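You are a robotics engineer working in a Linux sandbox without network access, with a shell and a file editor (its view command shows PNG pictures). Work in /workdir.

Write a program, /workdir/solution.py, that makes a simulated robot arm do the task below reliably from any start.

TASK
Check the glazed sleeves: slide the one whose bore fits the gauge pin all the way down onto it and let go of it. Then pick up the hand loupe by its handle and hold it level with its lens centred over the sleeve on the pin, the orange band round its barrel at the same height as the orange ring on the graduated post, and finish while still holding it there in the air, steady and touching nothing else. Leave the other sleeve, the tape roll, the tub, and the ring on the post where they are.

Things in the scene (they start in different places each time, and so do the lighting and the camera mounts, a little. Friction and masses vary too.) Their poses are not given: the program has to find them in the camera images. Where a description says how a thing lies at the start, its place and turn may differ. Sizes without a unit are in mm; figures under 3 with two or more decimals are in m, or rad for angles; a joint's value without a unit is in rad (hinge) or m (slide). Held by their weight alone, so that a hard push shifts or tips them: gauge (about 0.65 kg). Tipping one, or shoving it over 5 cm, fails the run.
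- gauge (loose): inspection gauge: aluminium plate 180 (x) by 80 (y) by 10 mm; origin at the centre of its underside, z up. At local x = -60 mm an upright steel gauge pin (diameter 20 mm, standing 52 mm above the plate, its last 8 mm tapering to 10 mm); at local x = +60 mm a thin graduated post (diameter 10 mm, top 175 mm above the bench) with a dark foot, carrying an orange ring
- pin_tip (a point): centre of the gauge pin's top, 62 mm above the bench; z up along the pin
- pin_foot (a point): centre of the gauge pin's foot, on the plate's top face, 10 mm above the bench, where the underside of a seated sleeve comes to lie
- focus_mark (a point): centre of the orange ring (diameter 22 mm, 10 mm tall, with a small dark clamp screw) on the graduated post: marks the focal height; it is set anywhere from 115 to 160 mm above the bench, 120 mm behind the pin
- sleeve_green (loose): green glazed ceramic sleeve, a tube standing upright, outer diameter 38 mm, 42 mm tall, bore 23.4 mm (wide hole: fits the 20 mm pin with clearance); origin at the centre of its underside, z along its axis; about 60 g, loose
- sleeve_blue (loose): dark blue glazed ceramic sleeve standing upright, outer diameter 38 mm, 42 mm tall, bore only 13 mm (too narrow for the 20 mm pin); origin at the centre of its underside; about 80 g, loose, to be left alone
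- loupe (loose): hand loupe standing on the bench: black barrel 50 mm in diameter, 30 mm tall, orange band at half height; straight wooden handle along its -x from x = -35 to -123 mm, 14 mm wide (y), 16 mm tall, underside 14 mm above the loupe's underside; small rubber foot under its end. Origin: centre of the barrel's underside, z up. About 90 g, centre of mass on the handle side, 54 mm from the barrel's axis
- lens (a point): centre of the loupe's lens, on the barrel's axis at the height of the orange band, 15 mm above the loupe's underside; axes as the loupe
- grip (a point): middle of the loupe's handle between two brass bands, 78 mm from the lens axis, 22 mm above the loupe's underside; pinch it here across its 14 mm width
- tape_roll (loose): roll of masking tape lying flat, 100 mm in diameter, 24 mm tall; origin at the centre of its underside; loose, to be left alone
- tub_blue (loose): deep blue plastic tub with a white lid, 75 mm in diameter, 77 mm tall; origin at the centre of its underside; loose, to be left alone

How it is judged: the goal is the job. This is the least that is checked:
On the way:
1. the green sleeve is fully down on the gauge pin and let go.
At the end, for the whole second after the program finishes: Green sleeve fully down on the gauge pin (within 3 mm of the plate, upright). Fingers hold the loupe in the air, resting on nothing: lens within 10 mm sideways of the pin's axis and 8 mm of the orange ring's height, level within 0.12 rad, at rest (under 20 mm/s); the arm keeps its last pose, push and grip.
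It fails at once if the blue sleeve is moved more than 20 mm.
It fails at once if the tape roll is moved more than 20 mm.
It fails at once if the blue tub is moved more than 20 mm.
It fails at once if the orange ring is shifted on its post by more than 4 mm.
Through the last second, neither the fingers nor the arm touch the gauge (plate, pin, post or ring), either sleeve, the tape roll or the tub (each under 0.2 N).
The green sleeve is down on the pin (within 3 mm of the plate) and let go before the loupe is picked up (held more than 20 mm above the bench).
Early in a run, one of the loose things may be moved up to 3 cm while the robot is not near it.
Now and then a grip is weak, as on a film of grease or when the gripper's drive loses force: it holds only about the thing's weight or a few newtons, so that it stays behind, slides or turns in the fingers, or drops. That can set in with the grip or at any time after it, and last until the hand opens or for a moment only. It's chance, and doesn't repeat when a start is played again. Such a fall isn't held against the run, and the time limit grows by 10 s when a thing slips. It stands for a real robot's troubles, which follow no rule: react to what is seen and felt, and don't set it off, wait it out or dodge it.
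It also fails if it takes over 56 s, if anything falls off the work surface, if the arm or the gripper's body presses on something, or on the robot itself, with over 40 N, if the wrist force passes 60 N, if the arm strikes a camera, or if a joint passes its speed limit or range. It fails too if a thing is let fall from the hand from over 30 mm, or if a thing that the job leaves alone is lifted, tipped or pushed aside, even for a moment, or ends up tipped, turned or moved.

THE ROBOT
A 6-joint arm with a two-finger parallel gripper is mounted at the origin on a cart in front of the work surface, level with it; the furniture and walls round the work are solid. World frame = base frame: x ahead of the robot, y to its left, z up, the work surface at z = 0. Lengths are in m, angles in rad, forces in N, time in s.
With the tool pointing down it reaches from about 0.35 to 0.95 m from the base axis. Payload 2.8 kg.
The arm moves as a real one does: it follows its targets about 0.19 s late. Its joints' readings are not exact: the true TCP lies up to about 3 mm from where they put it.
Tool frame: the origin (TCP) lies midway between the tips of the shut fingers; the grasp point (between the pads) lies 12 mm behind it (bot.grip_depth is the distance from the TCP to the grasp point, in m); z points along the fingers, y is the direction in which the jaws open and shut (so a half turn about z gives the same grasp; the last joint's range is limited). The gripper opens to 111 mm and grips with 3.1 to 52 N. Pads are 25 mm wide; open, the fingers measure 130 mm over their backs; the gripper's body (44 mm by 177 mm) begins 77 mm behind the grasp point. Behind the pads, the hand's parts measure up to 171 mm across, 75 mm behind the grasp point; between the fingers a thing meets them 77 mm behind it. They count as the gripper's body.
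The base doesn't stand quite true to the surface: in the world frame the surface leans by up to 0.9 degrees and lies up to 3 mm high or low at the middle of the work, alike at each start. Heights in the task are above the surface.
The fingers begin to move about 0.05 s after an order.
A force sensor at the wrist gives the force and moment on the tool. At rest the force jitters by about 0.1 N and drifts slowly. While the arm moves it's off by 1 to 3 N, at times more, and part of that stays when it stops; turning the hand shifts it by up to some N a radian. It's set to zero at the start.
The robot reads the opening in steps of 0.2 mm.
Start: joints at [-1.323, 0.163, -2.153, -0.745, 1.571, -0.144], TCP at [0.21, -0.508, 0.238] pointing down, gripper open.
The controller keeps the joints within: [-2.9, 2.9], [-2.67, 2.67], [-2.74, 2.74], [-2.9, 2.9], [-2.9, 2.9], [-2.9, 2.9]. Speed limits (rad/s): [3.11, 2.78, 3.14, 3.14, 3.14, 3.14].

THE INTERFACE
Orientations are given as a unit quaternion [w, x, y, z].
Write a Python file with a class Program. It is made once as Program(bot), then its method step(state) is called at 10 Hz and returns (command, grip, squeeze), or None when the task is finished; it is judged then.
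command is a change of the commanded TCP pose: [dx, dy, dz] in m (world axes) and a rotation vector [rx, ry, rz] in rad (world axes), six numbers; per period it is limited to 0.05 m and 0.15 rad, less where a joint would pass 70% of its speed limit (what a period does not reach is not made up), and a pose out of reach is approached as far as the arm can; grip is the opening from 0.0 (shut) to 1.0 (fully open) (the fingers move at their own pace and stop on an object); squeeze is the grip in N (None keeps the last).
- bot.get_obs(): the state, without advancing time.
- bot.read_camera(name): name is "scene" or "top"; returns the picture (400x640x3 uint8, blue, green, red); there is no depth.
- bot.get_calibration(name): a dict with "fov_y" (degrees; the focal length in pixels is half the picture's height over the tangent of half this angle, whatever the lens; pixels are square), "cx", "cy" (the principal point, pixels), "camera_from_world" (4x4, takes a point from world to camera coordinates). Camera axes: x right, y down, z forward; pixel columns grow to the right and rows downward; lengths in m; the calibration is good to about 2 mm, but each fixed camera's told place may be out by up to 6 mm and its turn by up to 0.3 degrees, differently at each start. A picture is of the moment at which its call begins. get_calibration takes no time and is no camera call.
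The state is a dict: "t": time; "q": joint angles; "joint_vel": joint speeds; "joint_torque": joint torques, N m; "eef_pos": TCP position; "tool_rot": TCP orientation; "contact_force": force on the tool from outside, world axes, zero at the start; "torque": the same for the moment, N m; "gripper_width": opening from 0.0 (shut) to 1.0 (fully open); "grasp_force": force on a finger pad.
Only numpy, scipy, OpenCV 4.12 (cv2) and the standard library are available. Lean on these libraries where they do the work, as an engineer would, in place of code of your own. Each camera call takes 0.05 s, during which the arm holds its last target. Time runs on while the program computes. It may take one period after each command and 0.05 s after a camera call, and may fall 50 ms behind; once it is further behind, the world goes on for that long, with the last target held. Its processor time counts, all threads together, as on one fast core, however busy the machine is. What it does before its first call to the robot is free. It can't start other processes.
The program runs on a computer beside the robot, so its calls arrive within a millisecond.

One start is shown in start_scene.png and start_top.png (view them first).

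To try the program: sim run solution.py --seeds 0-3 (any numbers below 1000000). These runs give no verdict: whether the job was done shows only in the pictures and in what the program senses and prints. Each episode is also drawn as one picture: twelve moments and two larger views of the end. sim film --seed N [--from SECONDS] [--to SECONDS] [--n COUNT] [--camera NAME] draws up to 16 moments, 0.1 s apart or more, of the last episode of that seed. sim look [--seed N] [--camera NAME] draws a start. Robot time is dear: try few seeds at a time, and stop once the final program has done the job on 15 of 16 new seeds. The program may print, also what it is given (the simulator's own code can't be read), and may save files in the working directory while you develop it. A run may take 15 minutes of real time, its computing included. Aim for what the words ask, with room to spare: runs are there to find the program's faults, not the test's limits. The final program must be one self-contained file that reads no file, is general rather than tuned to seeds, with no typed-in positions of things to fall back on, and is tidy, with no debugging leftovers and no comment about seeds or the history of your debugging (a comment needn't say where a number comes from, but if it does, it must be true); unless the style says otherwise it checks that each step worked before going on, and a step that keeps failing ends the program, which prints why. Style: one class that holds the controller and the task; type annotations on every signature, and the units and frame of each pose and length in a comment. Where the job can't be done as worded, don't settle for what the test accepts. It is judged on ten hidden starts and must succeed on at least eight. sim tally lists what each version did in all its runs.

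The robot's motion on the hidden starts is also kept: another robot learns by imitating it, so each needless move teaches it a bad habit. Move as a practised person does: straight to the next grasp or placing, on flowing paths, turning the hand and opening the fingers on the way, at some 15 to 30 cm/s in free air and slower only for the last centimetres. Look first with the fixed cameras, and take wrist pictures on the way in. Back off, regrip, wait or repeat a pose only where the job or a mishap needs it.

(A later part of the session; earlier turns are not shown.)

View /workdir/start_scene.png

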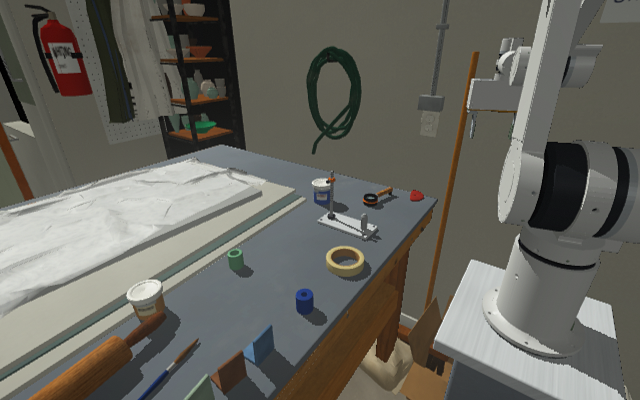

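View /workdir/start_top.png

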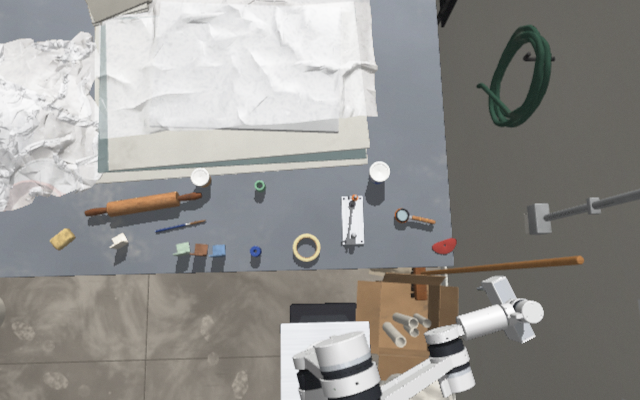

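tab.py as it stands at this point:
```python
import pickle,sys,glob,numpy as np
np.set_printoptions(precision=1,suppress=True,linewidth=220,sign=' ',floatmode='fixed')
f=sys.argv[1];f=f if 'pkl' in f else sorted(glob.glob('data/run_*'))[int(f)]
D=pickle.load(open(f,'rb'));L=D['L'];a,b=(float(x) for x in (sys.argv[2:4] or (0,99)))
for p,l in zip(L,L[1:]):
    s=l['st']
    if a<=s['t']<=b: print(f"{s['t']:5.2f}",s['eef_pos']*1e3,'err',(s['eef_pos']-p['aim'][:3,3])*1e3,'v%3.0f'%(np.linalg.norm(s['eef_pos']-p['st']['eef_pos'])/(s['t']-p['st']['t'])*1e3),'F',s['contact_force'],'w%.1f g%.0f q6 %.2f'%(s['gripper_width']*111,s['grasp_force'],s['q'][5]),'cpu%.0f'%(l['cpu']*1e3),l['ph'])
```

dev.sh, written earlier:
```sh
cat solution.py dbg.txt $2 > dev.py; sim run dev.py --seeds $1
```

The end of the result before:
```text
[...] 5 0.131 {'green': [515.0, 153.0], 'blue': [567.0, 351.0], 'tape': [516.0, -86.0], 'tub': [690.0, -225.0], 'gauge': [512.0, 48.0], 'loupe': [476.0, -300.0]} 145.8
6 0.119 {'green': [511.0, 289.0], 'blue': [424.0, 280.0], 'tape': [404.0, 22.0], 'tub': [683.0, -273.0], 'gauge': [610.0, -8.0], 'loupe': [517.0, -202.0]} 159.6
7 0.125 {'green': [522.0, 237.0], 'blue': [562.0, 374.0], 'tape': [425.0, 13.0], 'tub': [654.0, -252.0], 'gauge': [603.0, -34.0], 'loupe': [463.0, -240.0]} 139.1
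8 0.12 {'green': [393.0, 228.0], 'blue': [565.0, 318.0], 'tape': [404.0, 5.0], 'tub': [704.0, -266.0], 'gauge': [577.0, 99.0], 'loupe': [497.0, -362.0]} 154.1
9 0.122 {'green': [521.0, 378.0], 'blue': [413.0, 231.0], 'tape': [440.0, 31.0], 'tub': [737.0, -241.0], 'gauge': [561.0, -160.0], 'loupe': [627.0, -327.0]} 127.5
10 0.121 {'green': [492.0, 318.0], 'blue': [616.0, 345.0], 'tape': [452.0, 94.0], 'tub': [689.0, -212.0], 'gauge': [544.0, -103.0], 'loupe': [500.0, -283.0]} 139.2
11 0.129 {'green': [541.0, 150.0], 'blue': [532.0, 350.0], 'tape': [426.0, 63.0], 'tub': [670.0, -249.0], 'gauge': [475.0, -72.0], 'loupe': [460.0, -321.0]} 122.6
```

```bash
cd /workdir; sh dev.sh 0; python tab.py -1
```

```text
seed 0: ran (8.22 s, 0.23 s of it while the program computed)
  peaks (forces smoothed over 0.04 s; joint_speed as a share of its limit): {'wrist_N': 15.26, 'joint_speed': 0.22}
  printed:
    Giving up: sleeve
    /workdir/data/run_1799214986120125143.pkl
    0.05 survey True {'green': [422.0, 155.0], 'blue': [622.0, 377.0], 'tape': [404.0, 30.0], 'tub': [696.0, -245.0], 'gauge': [619.0, -34.0], 'loupe': [583.0, -379.0]} ring 151.9
    5.03 inspect green True off [-0.6 -0.4] slip [ 0.  -0.2  0.1] [0.96]
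    5.38 inspect green True off [-0.8 -0.5] slip [ 0.1 -0.7  0.1] [0.95]
    5.72 inspect green True off [-0.8 -0.5] slip [ 0.1 -0.5  0. ] [0.97]
    6.08 inspect green True off [-1.  -0.6] slip [ 0.1 -0.4 -0.1] [0.98]
seed 0 drawn, picture: /workdir/pics/film_14_0.png
1 run
 0.36 [ 209.9 -507.9  237.8] err [-1.2 -2.4  0.7] v  0 F [ 0.0 -0.4  0.0] w108.3 g0 q6 -0.14 cpu1 _seat_sleeve/_pick
 0.46 [ 209.9 -507.9  237.8] err [-4.8 -9.6  2.7] v  0 F [ 0.2 -0.7  1.0] w97.7 g0 q6 -0.14 cpu1 _seat_sleeve/_pick
 0.56 [ 211.0 -503.6  235.0] err [ -9.4 -17.4   3.2] v 52 F [-1.1  0.3 -0.8] w85.6 g0 q6 -0.14 cpu1 _seat_sleeve/_pick
 0.66 [ 215.7 -494.1  232.2] err [-12.5 -24.8   5.2] v109 F [-0.9  0.1  0.2] w73.8 g0 q6 -0.13 cpu1 _seat_sleeve/_pick
 0.76 [ 222.8 -480.7  229.6] err [-15.1 -33.2   8.7] v155 F [-2.7 -1.9  1.4] w70.5 g0 q6 -0.11 cpu1 _seat_sleeve/_pick
 0.86 [ 231.4 -463.3  225.2] err [-16.8 -39.7  10.9] v199 F [ 0.6 -2.4  0.0] w70.1 g0 q6 -0.09 cpu1 _seat_sleeve/_pick
 0.96 [ 240.8 -442.3  219.4] err [-17.5 -42.9  11.7] v237 F [-1.7 -1.4 -0.4] w70.1 g0 q6 -0.06 cpu1 _seat_sleeve/_pick
 1.06 [ 250.5 -419.5  213.1] err [-17.5 -44.4  12.1] v256 F [-0.4  1.1 -0.0] w70.1 g0 q6 -0.03 cpu1 _seat_sleeve/_pick
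 1.16 [ 260.3 -395.7  206.6] err [-17.2 -44.9  12.4] v265 F [ 0.5  0.3 -0.1] w70.1 g0 q6 0.00 cpu1 _seat_sleeve/_pick
 1.26 [ 270.0 -371.3  200.1] err [-16.8 -45.0  12.5] v270 F [-1.0  0.1 -0.1] w70.1 g0 q6 0.04 cpu1 _seat_sleeve/_pick
 1.36 [ 279.5 -346.8  193.5] err [-16.3 -45.0  12.7] v271 F [-0.2  2.8 -1.6] w70.1 g0 q6 0.07 cpu1 _seat_sleeve/_pick
 1.46 [ 288.8 -322.1  186.8] err [-15.8 -44.9  12.8] v272 F [-0.1 -0.5 -1.2] w70.1 g0 q6 0.12 cpu1 _seat_sleeve/_pick
 1.56 [ 297.9 -297.4  180.2] err [-15.4 -45.0  12.9] v271 F [-1.4  0.9  0.4] w70.1 g0 q6 0.16 cpu1 _seat_sleeve/_pick
 1.66 [ 306.8 -273.0  174.5] err [-14.8 -45.2  14.0] v267 F [ 0.6 -0.1  0.8] w70.1 g0 q6 0.21 cpu1 _seat_sleeve/_pick
 1.76 [ 316.0 -248.9  170.0] err [-13.9 -45.9  16.4] v262 F [-0.6  0.8 -1.2] w70.1 g0 q6 0.26 cpu2 _seat_sleeve/_pick
 1.86 [ 324.7 -224.2  163.8] err [-13.2 -46.1  17.1] v269 F [ 1.4 -1.7 -0.4] w70.1 g0 q6 0.31 cpu1 _seat_sleeve/_pick
 1.96 [ 332.7 -199.1  156.7] err [-12.9 -46.0  16.9] v273 F [ 1.4 -1.6 -0.4] w70.1 g0 q6 0.36 cpu1 _seat_sleeve/_pick
 2.06 [ 340.6 -174.1  149.7] err [-12.6 -45.9  16.8] v272 F [ 0.1  0.1  0.2] w70.1 g0 q6 0.42 cpu1 _seat_sleeve/_pick
 2.16 [ 349.4 -149.4  143.1] err [-11.2 -46.2  17.3] v270 F [-1.5  0.3 -0.9] w70.1 g0 q6 0.48 cpu1 _seat_sleeve/_pick
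 2.26 [ 359.1 -125.0  137.3] err [ -8.6 -46.9  18.6] v268 F [ 0.8  0.8  1.4] w70.1 g0 q6 0.55 cpu1 _seat_sleeve/_pick
 2.36 [ 368.4 -100.5  131.4] err [ -6.3 -47.4  19.8] v269 F [-0.9  0.4 -0.5] w70.1 g0 q6 0.61 cpu1 _seat_sleeve/_pick
 2.46 [376.5 -75.7 124.8] err [ -4.9 -47.7  20.6] v269 F [-0.4  0.1 -0.8] w70.1 g0 q6 0.67 cpu1 _seat_sleeve/_pick
 2.56 [382.5 -50.2 117.2] err [ -5.3 -47.4  20.4] v272 F [-0.2 -0.1  1.0] w70.1 g0 q6 0.74 cpu1 _seat_sleeve/_pick
 2.66 [385.8 -24.3 108.4] err [ -8.2 -46.7  19.2] v276 F [-0.1  0.2 -0.3] w70.1 g0 q6 0.80 cpu15 _seat_sleeve/_pick
 2.81 [ 392.6    9.8   97.1] err [ -9.1 -45.0  18.1] v244 F [ 0.1 -0.3 -0.9] w70.1 g0 q6 0.88 cpu1 _seat_sleeve/_pick
 2.91 [ 399.2   31.7   91.5] err [ -7.8 -46.4  20.1] v235 F [ 0.7 -1.2 -0.2] w70.1 g0 q6 0.94 cpu1 _seat_sleeve/_pick
 3.01 [ 405.5   56.4   83.9] err [ -5.9 -42.2  19.6] v266 F [-2.3 -2.2  0.5] w70.1 g0 q6 1.00 cpu1 _seat_sleeve/_pick
 3.11 [ 410.3   79.4   75.8] err [ -4.6 -36.7  18.1] v248 F [ 1.4  1.9 -0.3] w70.1 g0 q6 1.05 cpu1 _seat_sleeve/_pick
 3.21 [ 414.4   99.3   68.7] err [ -3.4 -31.4  17.2] v215 F [-0.7 -0.8 -0.1] w70.1 g0 q6 1.09 cpu15 _seat_sleeve/_pick
 3.36 [ 418.7  122.0   59.7] err [ -1.8 -23.2  15.5] v165 F [-0.6 -1.2 -0.8] w70.1 g0 q6 1.14 cpu1 _seat_sleeve/_pick
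 3.46 [ 422.9  133.7   55.1] err [  1.2 -18.9  16.1] v133 F [-0.0  0.4  0.6] w70.1 g0 q6 1.17 cpu1 _seat_sleeve/_pick
 3.56 [ 425.8  144.1   48.7] err [  3.7 -11.1  16.2] v125 F [ 0.6 -1.1 -0.6] w70.1 g0 q6 1.19 cpu1 _seat_sleeve/_pick
 3.66 [ 426.9  150.6   41.8] err [ 4.8 -4.6 18.2] v 95 F [-0.7 -0.0 -0.7] w70.1 g0 q6 1.20 cpu1 _seat_sleeve/_pick
 3.76 [ 427.3  153.2   34.4] err [ 5.2 -2.1 17.8] v 79 F [ 0.3  0.1  0.6] w70.1 g0 q6 1.21 cpu1 _seat_sleeve/_pick
 3.86 [ 426.7  153.8   26.1] err [ 4.6 -1.4 14.7] v 83 F [ 0.1  0.1 -0.1] w70.1 g0 q6 1.21 cpu1 _seat_sleeve/_pick
 3.96 [ 426.1  154.0   19.1] err [ 4.0 -1.2  9.5] v 70 F [-0.4  0.6 -0.4] w70.1 g0 q6 1.21 cpu1 _seat_sleeve/_pick
 4.06 [ 425.8  154.0   14.7] err [ 3.7 -1.2  5.4] v 44 F [-0.1  0.1  0.4] w70.1 g0 q6 1.21 cpu1 _seat_sleeve/_pick
 4.16 [ 426.0  154.0   13.4] err [ 3.9 -1.2  4.1] v 13 F [-0.1 -0.6 -0.2] w67.4 g0 q6 1.21 cpu77 _seat_sleeve/_pick
 4.42 [ 427.1  154.3   14.0] err [ 5.0 -1.0  4.7] v  5 F [-0.2  0.1 -0.9] w37.6 g20 q6 1.21 cpu21 _seat_sleeve
 4.53 [ 427.1  154.4   14.0] err [ 5.0 -0.9  1.9] v  1 F [-0.7  0.0  3.1] w37.6 g20 q6 1.21 cpu1 _seat_sleeve
 4.62 [ 427.1  154.4   14.0] err [ 4.8 -0.5 -6.0] v  1 F [-0.3 -0.3 -1.7] w37.6 g20 q6 1.21 cpu1 _seat_sleeve
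 4.72 [ 426.6  154.3   16.0] err [  0.2   4.4 -14.4] v 20 F [-0.1  0.0 -1.6] w37.6 g20 q6 1.21 cpu1 _seat_sleeve
 4.83 [ 428.7  153.7   24.4] err [ -6.5  14.8 -16.8] v 88 F [-0.1  0.7 -2.0] w37.6 g20 q6 1.20 cpu1 _seat_sleeve
 4.92 [ 432.5  147.6   34.9] err [-15.5  24.4 -17.6] v127 F [-0.5  0.9 -0.3] w37.6 g20 q6 1.19 cpu1 _seat_sleeve
 5.03 [ 441.6  136.1   45.8] err [-21.8  32.0 -17.9] v182 F [ 0.1  0.3 -1.5] w37.6 g20 q6 1.16 cpu22 _seat_sleeve
 5.17 [ 461.0  114.2   62.3] err [-23.3  35.4 -13.8] v224 F [-1.0 -2.3 -1.6] w37.6 g20 q6 1.11 cpu1 _seat_sleeve
 5.28 [ 474.1   97.7   70.2] err [-26.2  38.5 -14.4] v225 F [-0.6 -1.1 -1.6] w37.6 g20 q6 1.07 cpu1 _seat_sleeve
 5.38 [ 491.0   77.7   79.7] err [-24.0  36.4 -11.7] v278 F [-0.4  0.6 -0.7] w37.6 g20 q6 1.03 cpu20 _seat_sleeve
 5.53 [ 513.0   50.5   91.6] err [-18.6  29.6  -6.0] v246 F [-0.5 -0.5  1.0] w37.6 g20 q6 0.98 cpu1 _seat_sleeve
 5.62 [ 524.7   35.5   96.1] err [-17.6  27.8  -4.4] v196 F [-1.2  0.6 -0.7] w37.6 g20 q6 0.95 cpu1 _seat_sleeve
 5.72 [ 537.3   20.2  100.5] err [-14.0  23.6  -1.2] v202 F [ 1.1 -1.4  0.4] w37.6 g20 q6 0.92 cpu15 _seat_sleeve
 5.88 [ 552.6    1.7  106.7] err [-7.6 16.0  6.7] v165 F [ 0.3 -1.0  0.4] w37.6 g20 q6 0.89 cpu1 _seat_sleeve
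 5.97 [560.3  -8.3 108.1] err [-3.6 10.5 13.2] v127 F [ 0.5 -0.7  0.6] w37.6 g20 q6 0.88 cpu1 _seat_sleeve
 6.08 [565.8 -16.3 104.4] err [  1.6   2.9  15.8] v105 F [ 0.3  0.7  0.3] w37.6 g20 q6 0.87 cpu15 _seat_sleeve
 6.22 [565.5 -20.6  91.8] err [ 1.1 -1.6  7.9] v 89 F [-1.0 -1.2 -1.2] w37.6 g20 q6 0.86 cpu1 _seat_sleeve
 6.33 [567.0 -21.2  88.5] err [ 2.6 -2.2  8.6] v 37 F [-0.8 -0.3  0.1] w37.6 g20 q6 0.86 cpu1 _seat_sleeve
 6.42 [568.2 -21.7  86.0] err [ 3.8 -2.6 10.1] v 28 F [-0.9 -0.1 -1.2] w37.6 g20 q6 0.86 cpu1 _seat_sleeve
 6.53 [568.9 -21.9  82.8] err [ 4.5 -2.8 10.9] v 33 F [-0.8 -0.6 -0.8] w37.6 g20 q6 0.86 cpu1 _seat_sleeve
 6.62 [569.5 -21.9  79.1] err [ 5.0 -2.9 11.2] v 37 F [-0.7  0.1 -0.5] w37.6 g20 q6 0.86 cpu1 _seat_sleeve
 6.72 [569.7 -22.1  75.3] err [ 5.3 -3.1 11.4] v 39 F [-0.4  0.2  1.5] w37.6 g20 q6 0.86 cpu1 _seat_sleeve
 6.83 [569.7 -22.2  71.2] err [ 5.3 -3.1 11.3] v 41 F [-9.6  0.9  8.2] w37.6 g20 q6 0.86 cpu0
```

```bash
cd /workdir; python - <<'E'
import pickle,glob,numpy as np
np.set_printoptions(precision=2,suppress=True,linewidth=220,sign=' ',floatmode='fixed')
L=pickle.load(open(sorted(glob.glob('data/run_*'))[-1],'rb'))['L']
T=np.array([l['st']['t'] for l in L]);S=np.array([l['sent'][:3,3] for l in L])
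for l in L:
    s=l['st'];due=np.array([np.interp(s['t']-.28,T,c) for c in S.T])
    print('%.2f'%s['t'],(s['eef_pos']-due)*1e3,(l['sent']-l['aim'])[:3,3]*1e3,s['q'],s['joint_torque'][:3])
E
```

View /workdir/pics/film_14_0.png

```text
0.00 [-1.24 -2.45  0.70] [ 0.00  0.00  0.00] [-1.32  0.16 -2.15 -0.74  1.57 -0.14] [ -0.11 -22.92  16.60]
0.36 [-2.05 -4.06  1.12] [ 0.16  0.30  0.00] [-1.32  0.16 -2.15 -0.74  1.57 -0.14] [  2.76 -26.10  14.13]
0.46 [-3.09 -6.13  1.64] [ 0.42  0.81  0.00] [-1.32  0.16 -2.15 -0.74  1.57 -0.14] [ 18.34 -43.90   1.34]
0.56 [-2.98 -3.98 -0.59] [ 0.52  0.17  0.00] [-1.32  0.16 -2.16 -0.75  1.57 -0.14] [ 23.15 -62.82   1.31]
0.66 [-0.38  1.31 -2.25] [ 0.37 -0.48  0.00] [-1.31  0.15 -2.19 -0.76  1.57 -0.13] [ 22.54 -59.15   1.57]
0.76 [ 0.43  1.50 -1.19] [-0.03 -0.82  0.00] [-1.29  0.14 -2.22 -0.78  1.57 -0.11] [ 21.91 -50.08   0.81]
0.86 [ 0.74  1.69 -0.57] [-0.33 -1.04  0.00] [-1.26  0.12 -2.26 -0.81  1.57 -0.09] [ 22.59 -48.67   0.41]
0.96 [ 0.50  0.98 -0.25] [-0.34 -0.83  0.00] [-1.23  0.10 -2.30 -0.83  1.57 -0.06] [ 22.13 -46.35   1.22]
1.06 [ 0.41  0.11  0.11] [-0.31 -0.38  0.00] [-1.20  0.09 -2.35 -0.86  1.57 -0.03] [ 22.03 -42.06   1.53]
1.16 [ 0.47 -0.16  0.34] [-0.32 -0.08  0.00] [-1.16  0.07 -2.40 -0.90  1.57  0.00] [ 22.31 -38.73   1.44]
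1.26 [ 0.46 -0.35  0.44] [-0.32  0.12  0.00] [-1.12  0.06 -2.44 -0.93  1.57  0.04] [ 22.51 -35.68   1.35]
1.36 [ 0.48 -0.60  0.57] [-0.33  0.30  0.00] [-1.07  0.05 -2.49 -0.96  1.57  0.07] [ 22.84 -32.53   1.18]
1.46 [ 0.54 -0.67  0.63] [-0.36  0.40  0.00] [-1.02  0.04 -2.53 -1.00  1.57  0.12] [ 23.28 -29.74   0.91]
1.56 [ 0.61 -0.75  0.72] [-0.40  0.47  0.00] [-0.97  0.04 -2.57 -1.04  1.57  0.16] [ 23.70 -27.02   0.63]
1.66 [ 0.80 -1.07  1.77] [-0.50  0.64  0.00] [-0.92  0.04 -2.61 -1.08  1.57  0.21] [ 24.18   6.22   0.51]
1.76 [ 1.43 -1.76  4.09] [-0.80  0.99  0.00] [-0.87  0.04 -2.64 -1.12  1.57  0.26] [24.44 31.22 -0.10]
1.86 [ 1.77 -1.94  4.71] [-1.01  1.15  0.00] [-0.81  0.05 -2.67 -1.16  1.57  0.31] [24.82 28.21 -0.49]
1.96 [ 1.80 -1.88  4.47] [-1.13  1.23  0.00] [-0.74  0.07 -2.70 -1.21  1.57  0.36] [25.04 25.75 -0.71]
2.06 [ 2.07 -1.99  4.33] [-1.29  1.29  0.00] [-0.68  0.10 -2.72 -1.26  1.57  0.42] [ 25.79  22.16   0.68]
2.16 [ 3.27 -2.35  4.68] [-1.63  1.32  0.00] [-0.61  0.13 -2.73 -1.30  1.57  0.48] [ 25.63  19.36   0.01]
2.26 [ 5.59 -3.05  5.84] [-2.01  1.27  0.00] [-0.54  0.16 -2.74 -1.34  1.57  0.55] [24.79 21.68 -1.68]
2.36 [ 7.74 -3.60  6.94] [-2.28  1.19  0.00] [-0.48  0.20 -2.74 -1.38  1.57  0.61] [24.13 23.77 -2.81]
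2.46 [ 9.09 -3.82  7.53] [-2.45  1.12  0.00] [-0.41  0.24 -2.74 -1.42  1.57  0.67] [24.02 22.14 -2.51]
2.56 [ 8.58 -3.44  7.14] [-2.52  1.07  0.00] [-0.34  0.29 -2.74 -1.46  1.57  0.74] [ 24.02  17.77   5.57]
2.66 [ 5.50 -2.59  5.67] [-2.40  1.08  0.00] [-0.27  0.33 -2.74 -1.50  1.57  0.80] [ 23.68  13.64  19.94]
2.81 [ 2.93 -6.02  5.64] [-1.66  1.88  0.00] [-0.18  0.40 -2.73 -1.55  1.57  0.88] [ 25.07   3.21  17.68]
2.91 [  2.13 -14.45   9.41] [-1.45  2.11  0.00] [-0.12  0.44 -2.71 -1.57  1.57  0.94] [ 27.41  21.86  17.16]
3.01 [  3.34 -10.76   8.42] [-1.71  1.84  0.00] [-0.06  0.48 -2.69 -1.59  1.57  1.00] [ 18.50   3.90  15.66]
3.11 [ 4.11 -4.73  5.86] [-1.69  1.89  0.00] [ 0.00  0.52 -2.66 -1.60  1.57  1.05] [15.74 -3.40 14.85]
3.21 [ 3.84 -4.80  5.79] [-1.63  1.95  0.00] [ 0.05  0.55 -2.64 -1.61  1.57  1.09] [15.14 -2.77 14.52]
3.36 [ 3.44 -6.19  6.33] [-1.41  2.15  0.00] [ 0.10  0.59 -2.61 -1.63  1.57  1.14] [14.96 -0.22 15.95]
3.46 [ 4.89 -9.10  8.60] [-1.67  2.00  0.00] [ 0.13  0.62 -2.59 -1.63  1.57  1.17] [ 16.24  11.81  13.89]
3.56 [ 6.34 -6.61  6.98] [-2.10  1.78  0.00] [ 0.15  0.64 -2.57 -1.64  1.57  1.19] [ 10.90   4.50  12.02]
3.66 [ 6.58 -4.71  4.14] [-2.36  1.80  0.00] [ 0.16  0.67 -2.56 -1.66  1.57  1.20] [  9.91  10.68  12.05]
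3.76 [ 6.97 -4.02  3.60] [-2.61  1.68  0.00] [ 0.17  0.70 -2.55 -1.68  1.57  1.21] [ 12.75   6.31  12.13]
3.86 [ 6.75 -3.19  3.93] [-2.72  1.47  0.00] [ 0.17  0.74 -2.55 -1.71  1.57  1.21] [14.25 -7.57 12.15]
3.96 [ 6.41 -2.95  3.63] [-2.79  1.37  0.00] [ 0.17  0.76 -2.55 -1.74  1.57  1.21] [ 14.75 -20.77  11.53]
4.06 [ 6.28 -2.88  3.62] [-2.81  1.32  0.00] [ 0.17  0.78 -2.55 -1.75  1.57  1.21] [ 13.93 -24.66  11.23]
4.16 [ 6.68 -2.63  3.81] [-2.85  1.21  0.00] [ 0.17  0.79 -2.55 -1.76  1.57  1.21] [ 13.31 -15.82  11.18]
4.42 [ 7.82 -2.19  4.70] [-2.89  0.99  0.00] [ 0.17  0.79 -2.54 -1.76  1.57  1.21] [11.90 -0.04 11.22]
4.53 [ 7.84 -1.99  3.73] [-2.91  0.87  0.00] [ 0.17  0.79 -2.54 -1.76  1.57  1.21] [ 10.59 -12.31  10.11]
4.62 [ 7.89 -1.90  2.76] [-2.98  0.81  0.00] [ 0.17  0.79 -2.54 -1.76  1.57  1.21] [  8.03 -77.11   5.35]
4.72 [ 7.37 -1.87  2.25] [-3.14  0.82  0.00] [ 0.17  0.78 -2.54 -1.75  1.57  1.21] [  -6.37 -107.48   -1.75]
4.83 [ 8.48 -1.06  2.30] [-3.27  0.58  0.00] [ 0.17  0.74 -2.54 -1.71  1.57  1.20] [-26.83 -77.80   2.20]
4.92 [ 7.35 -0.93  2.40] [-3.29  0.48  0.00] [ 0.15  0.70 -2.54 -1.66  1.57  1.19] [-27.73 -62.50  18.12]
5.03 [ 7.01 -0.44  2.28] [-3.31  0.32  0.00] [ 0.13  0.65 -2.53 -1.60  1.57  1.16] [-26.21 -56.05  18.10]
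5.17 [ 5.45  3.88  1.98] [-2.96 -1.04  0.00] [ 0.07  0.59 -2.50 -1.52  1.57  1.11] [-22.59 -37.44  19.60]
5.28 [-0.59 10.93 -2.19] [-2.54 -2.00  0.00] [ 0.04  0.55 -2.47 -1.45  1.57  1.07] [-24.78 -51.56  21.52]
5.38 [ 2.33  8.32 -0.42] [-2.90 -1.57  0.00] [-0.00  0.53 -2.43 -1.39  1.57  1.03] [-18.35 -39.14  20.43]
5.53 [ 5.04  5.56  2.23] [-2.51 -2.12  0.00] [-0.06  0.50 -2.38 -1.31  1.57  0.98] [-15.53 -35.50  21.25]
5.62 [  0.89  10.15   0.39] [-2.32 -2.40  0.00] [-0.08  0.50 -2.35 -1.27  1.57  0.95] [-18.24 -42.12  22.74]
5.72 [ 3.43  7.33  1.49] [-2.67 -1.95  0.00] [-0.11  0.49 -2.31 -1.23  1.57  0.92] [-14.79 -36.66  21.27]
5.88 [ 6.33  4.08  5.39] [-2.50 -1.71  0.00] [-0.14  0.49 -2.27 -1.20  1.57  0.89] [-15.33   6.19  21.73]
5.97 [ 5.27  4.85  7.63] [-2.45 -1.16  0.00] [-0.16  0.50 -2.25 -1.18  1.57  0.88] [-14.67  19.34  21.00]
6.08 [ 6.45  1.89  6.76] [-2.68 -0.64  0.00] [-0.17  0.52 -2.23 -1.18  1.57  0.87] [-10.95   6.64  18.76]
6.22 [ 3.87 -0.28  1.36] [-2.70 -0.14  0.00] [-0.18  0.55 -2.22 -1.18  1.57  0.86] [-12.61 -19.73  21.61]
6.33 [ 5.25 -1.35  3.23] [-2.98  0.38  0.00] [-0.18  0.56 -2.22 -1.20  1.57  0.86] [-13.38  -9.26  21.00]
6.42 [ 6.49 -2.23  3.96] [-3.03  0.74  0.00] [-0.18  0.57 -2.22 -1.21  1.57  0.86] [-11.03  -3.90  20.01]
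6.53 [ 7.29 -2.75  3.70] [-2.99  0.97  0.00] [-0.18  0.58 -2.22 -1.22  1.57  0.86] [-8.14 -4.00 17.35]
6.62 [ 8.04 -3.31  4.03] [-2.96  1.11  0.00] [-0.18  0.59 -2.22 -1.24  1.57  0.86] [-4.91 -5.25 14.54]
6.72 [ 8.32 -3.87  4.16] [-2.92  1.25  0.00] [-0.18  0.60 -2.22 -1.25  1.57  0.86] [-1.49 -5.97 11.90]
6.83 [ 8.29 -4.09  4.11] [-2.92  1.25  0.00] [-0.18  0.61 -2.22 -1.26  1.57  0.86] [ 1.41 -4.30  9.96]
```

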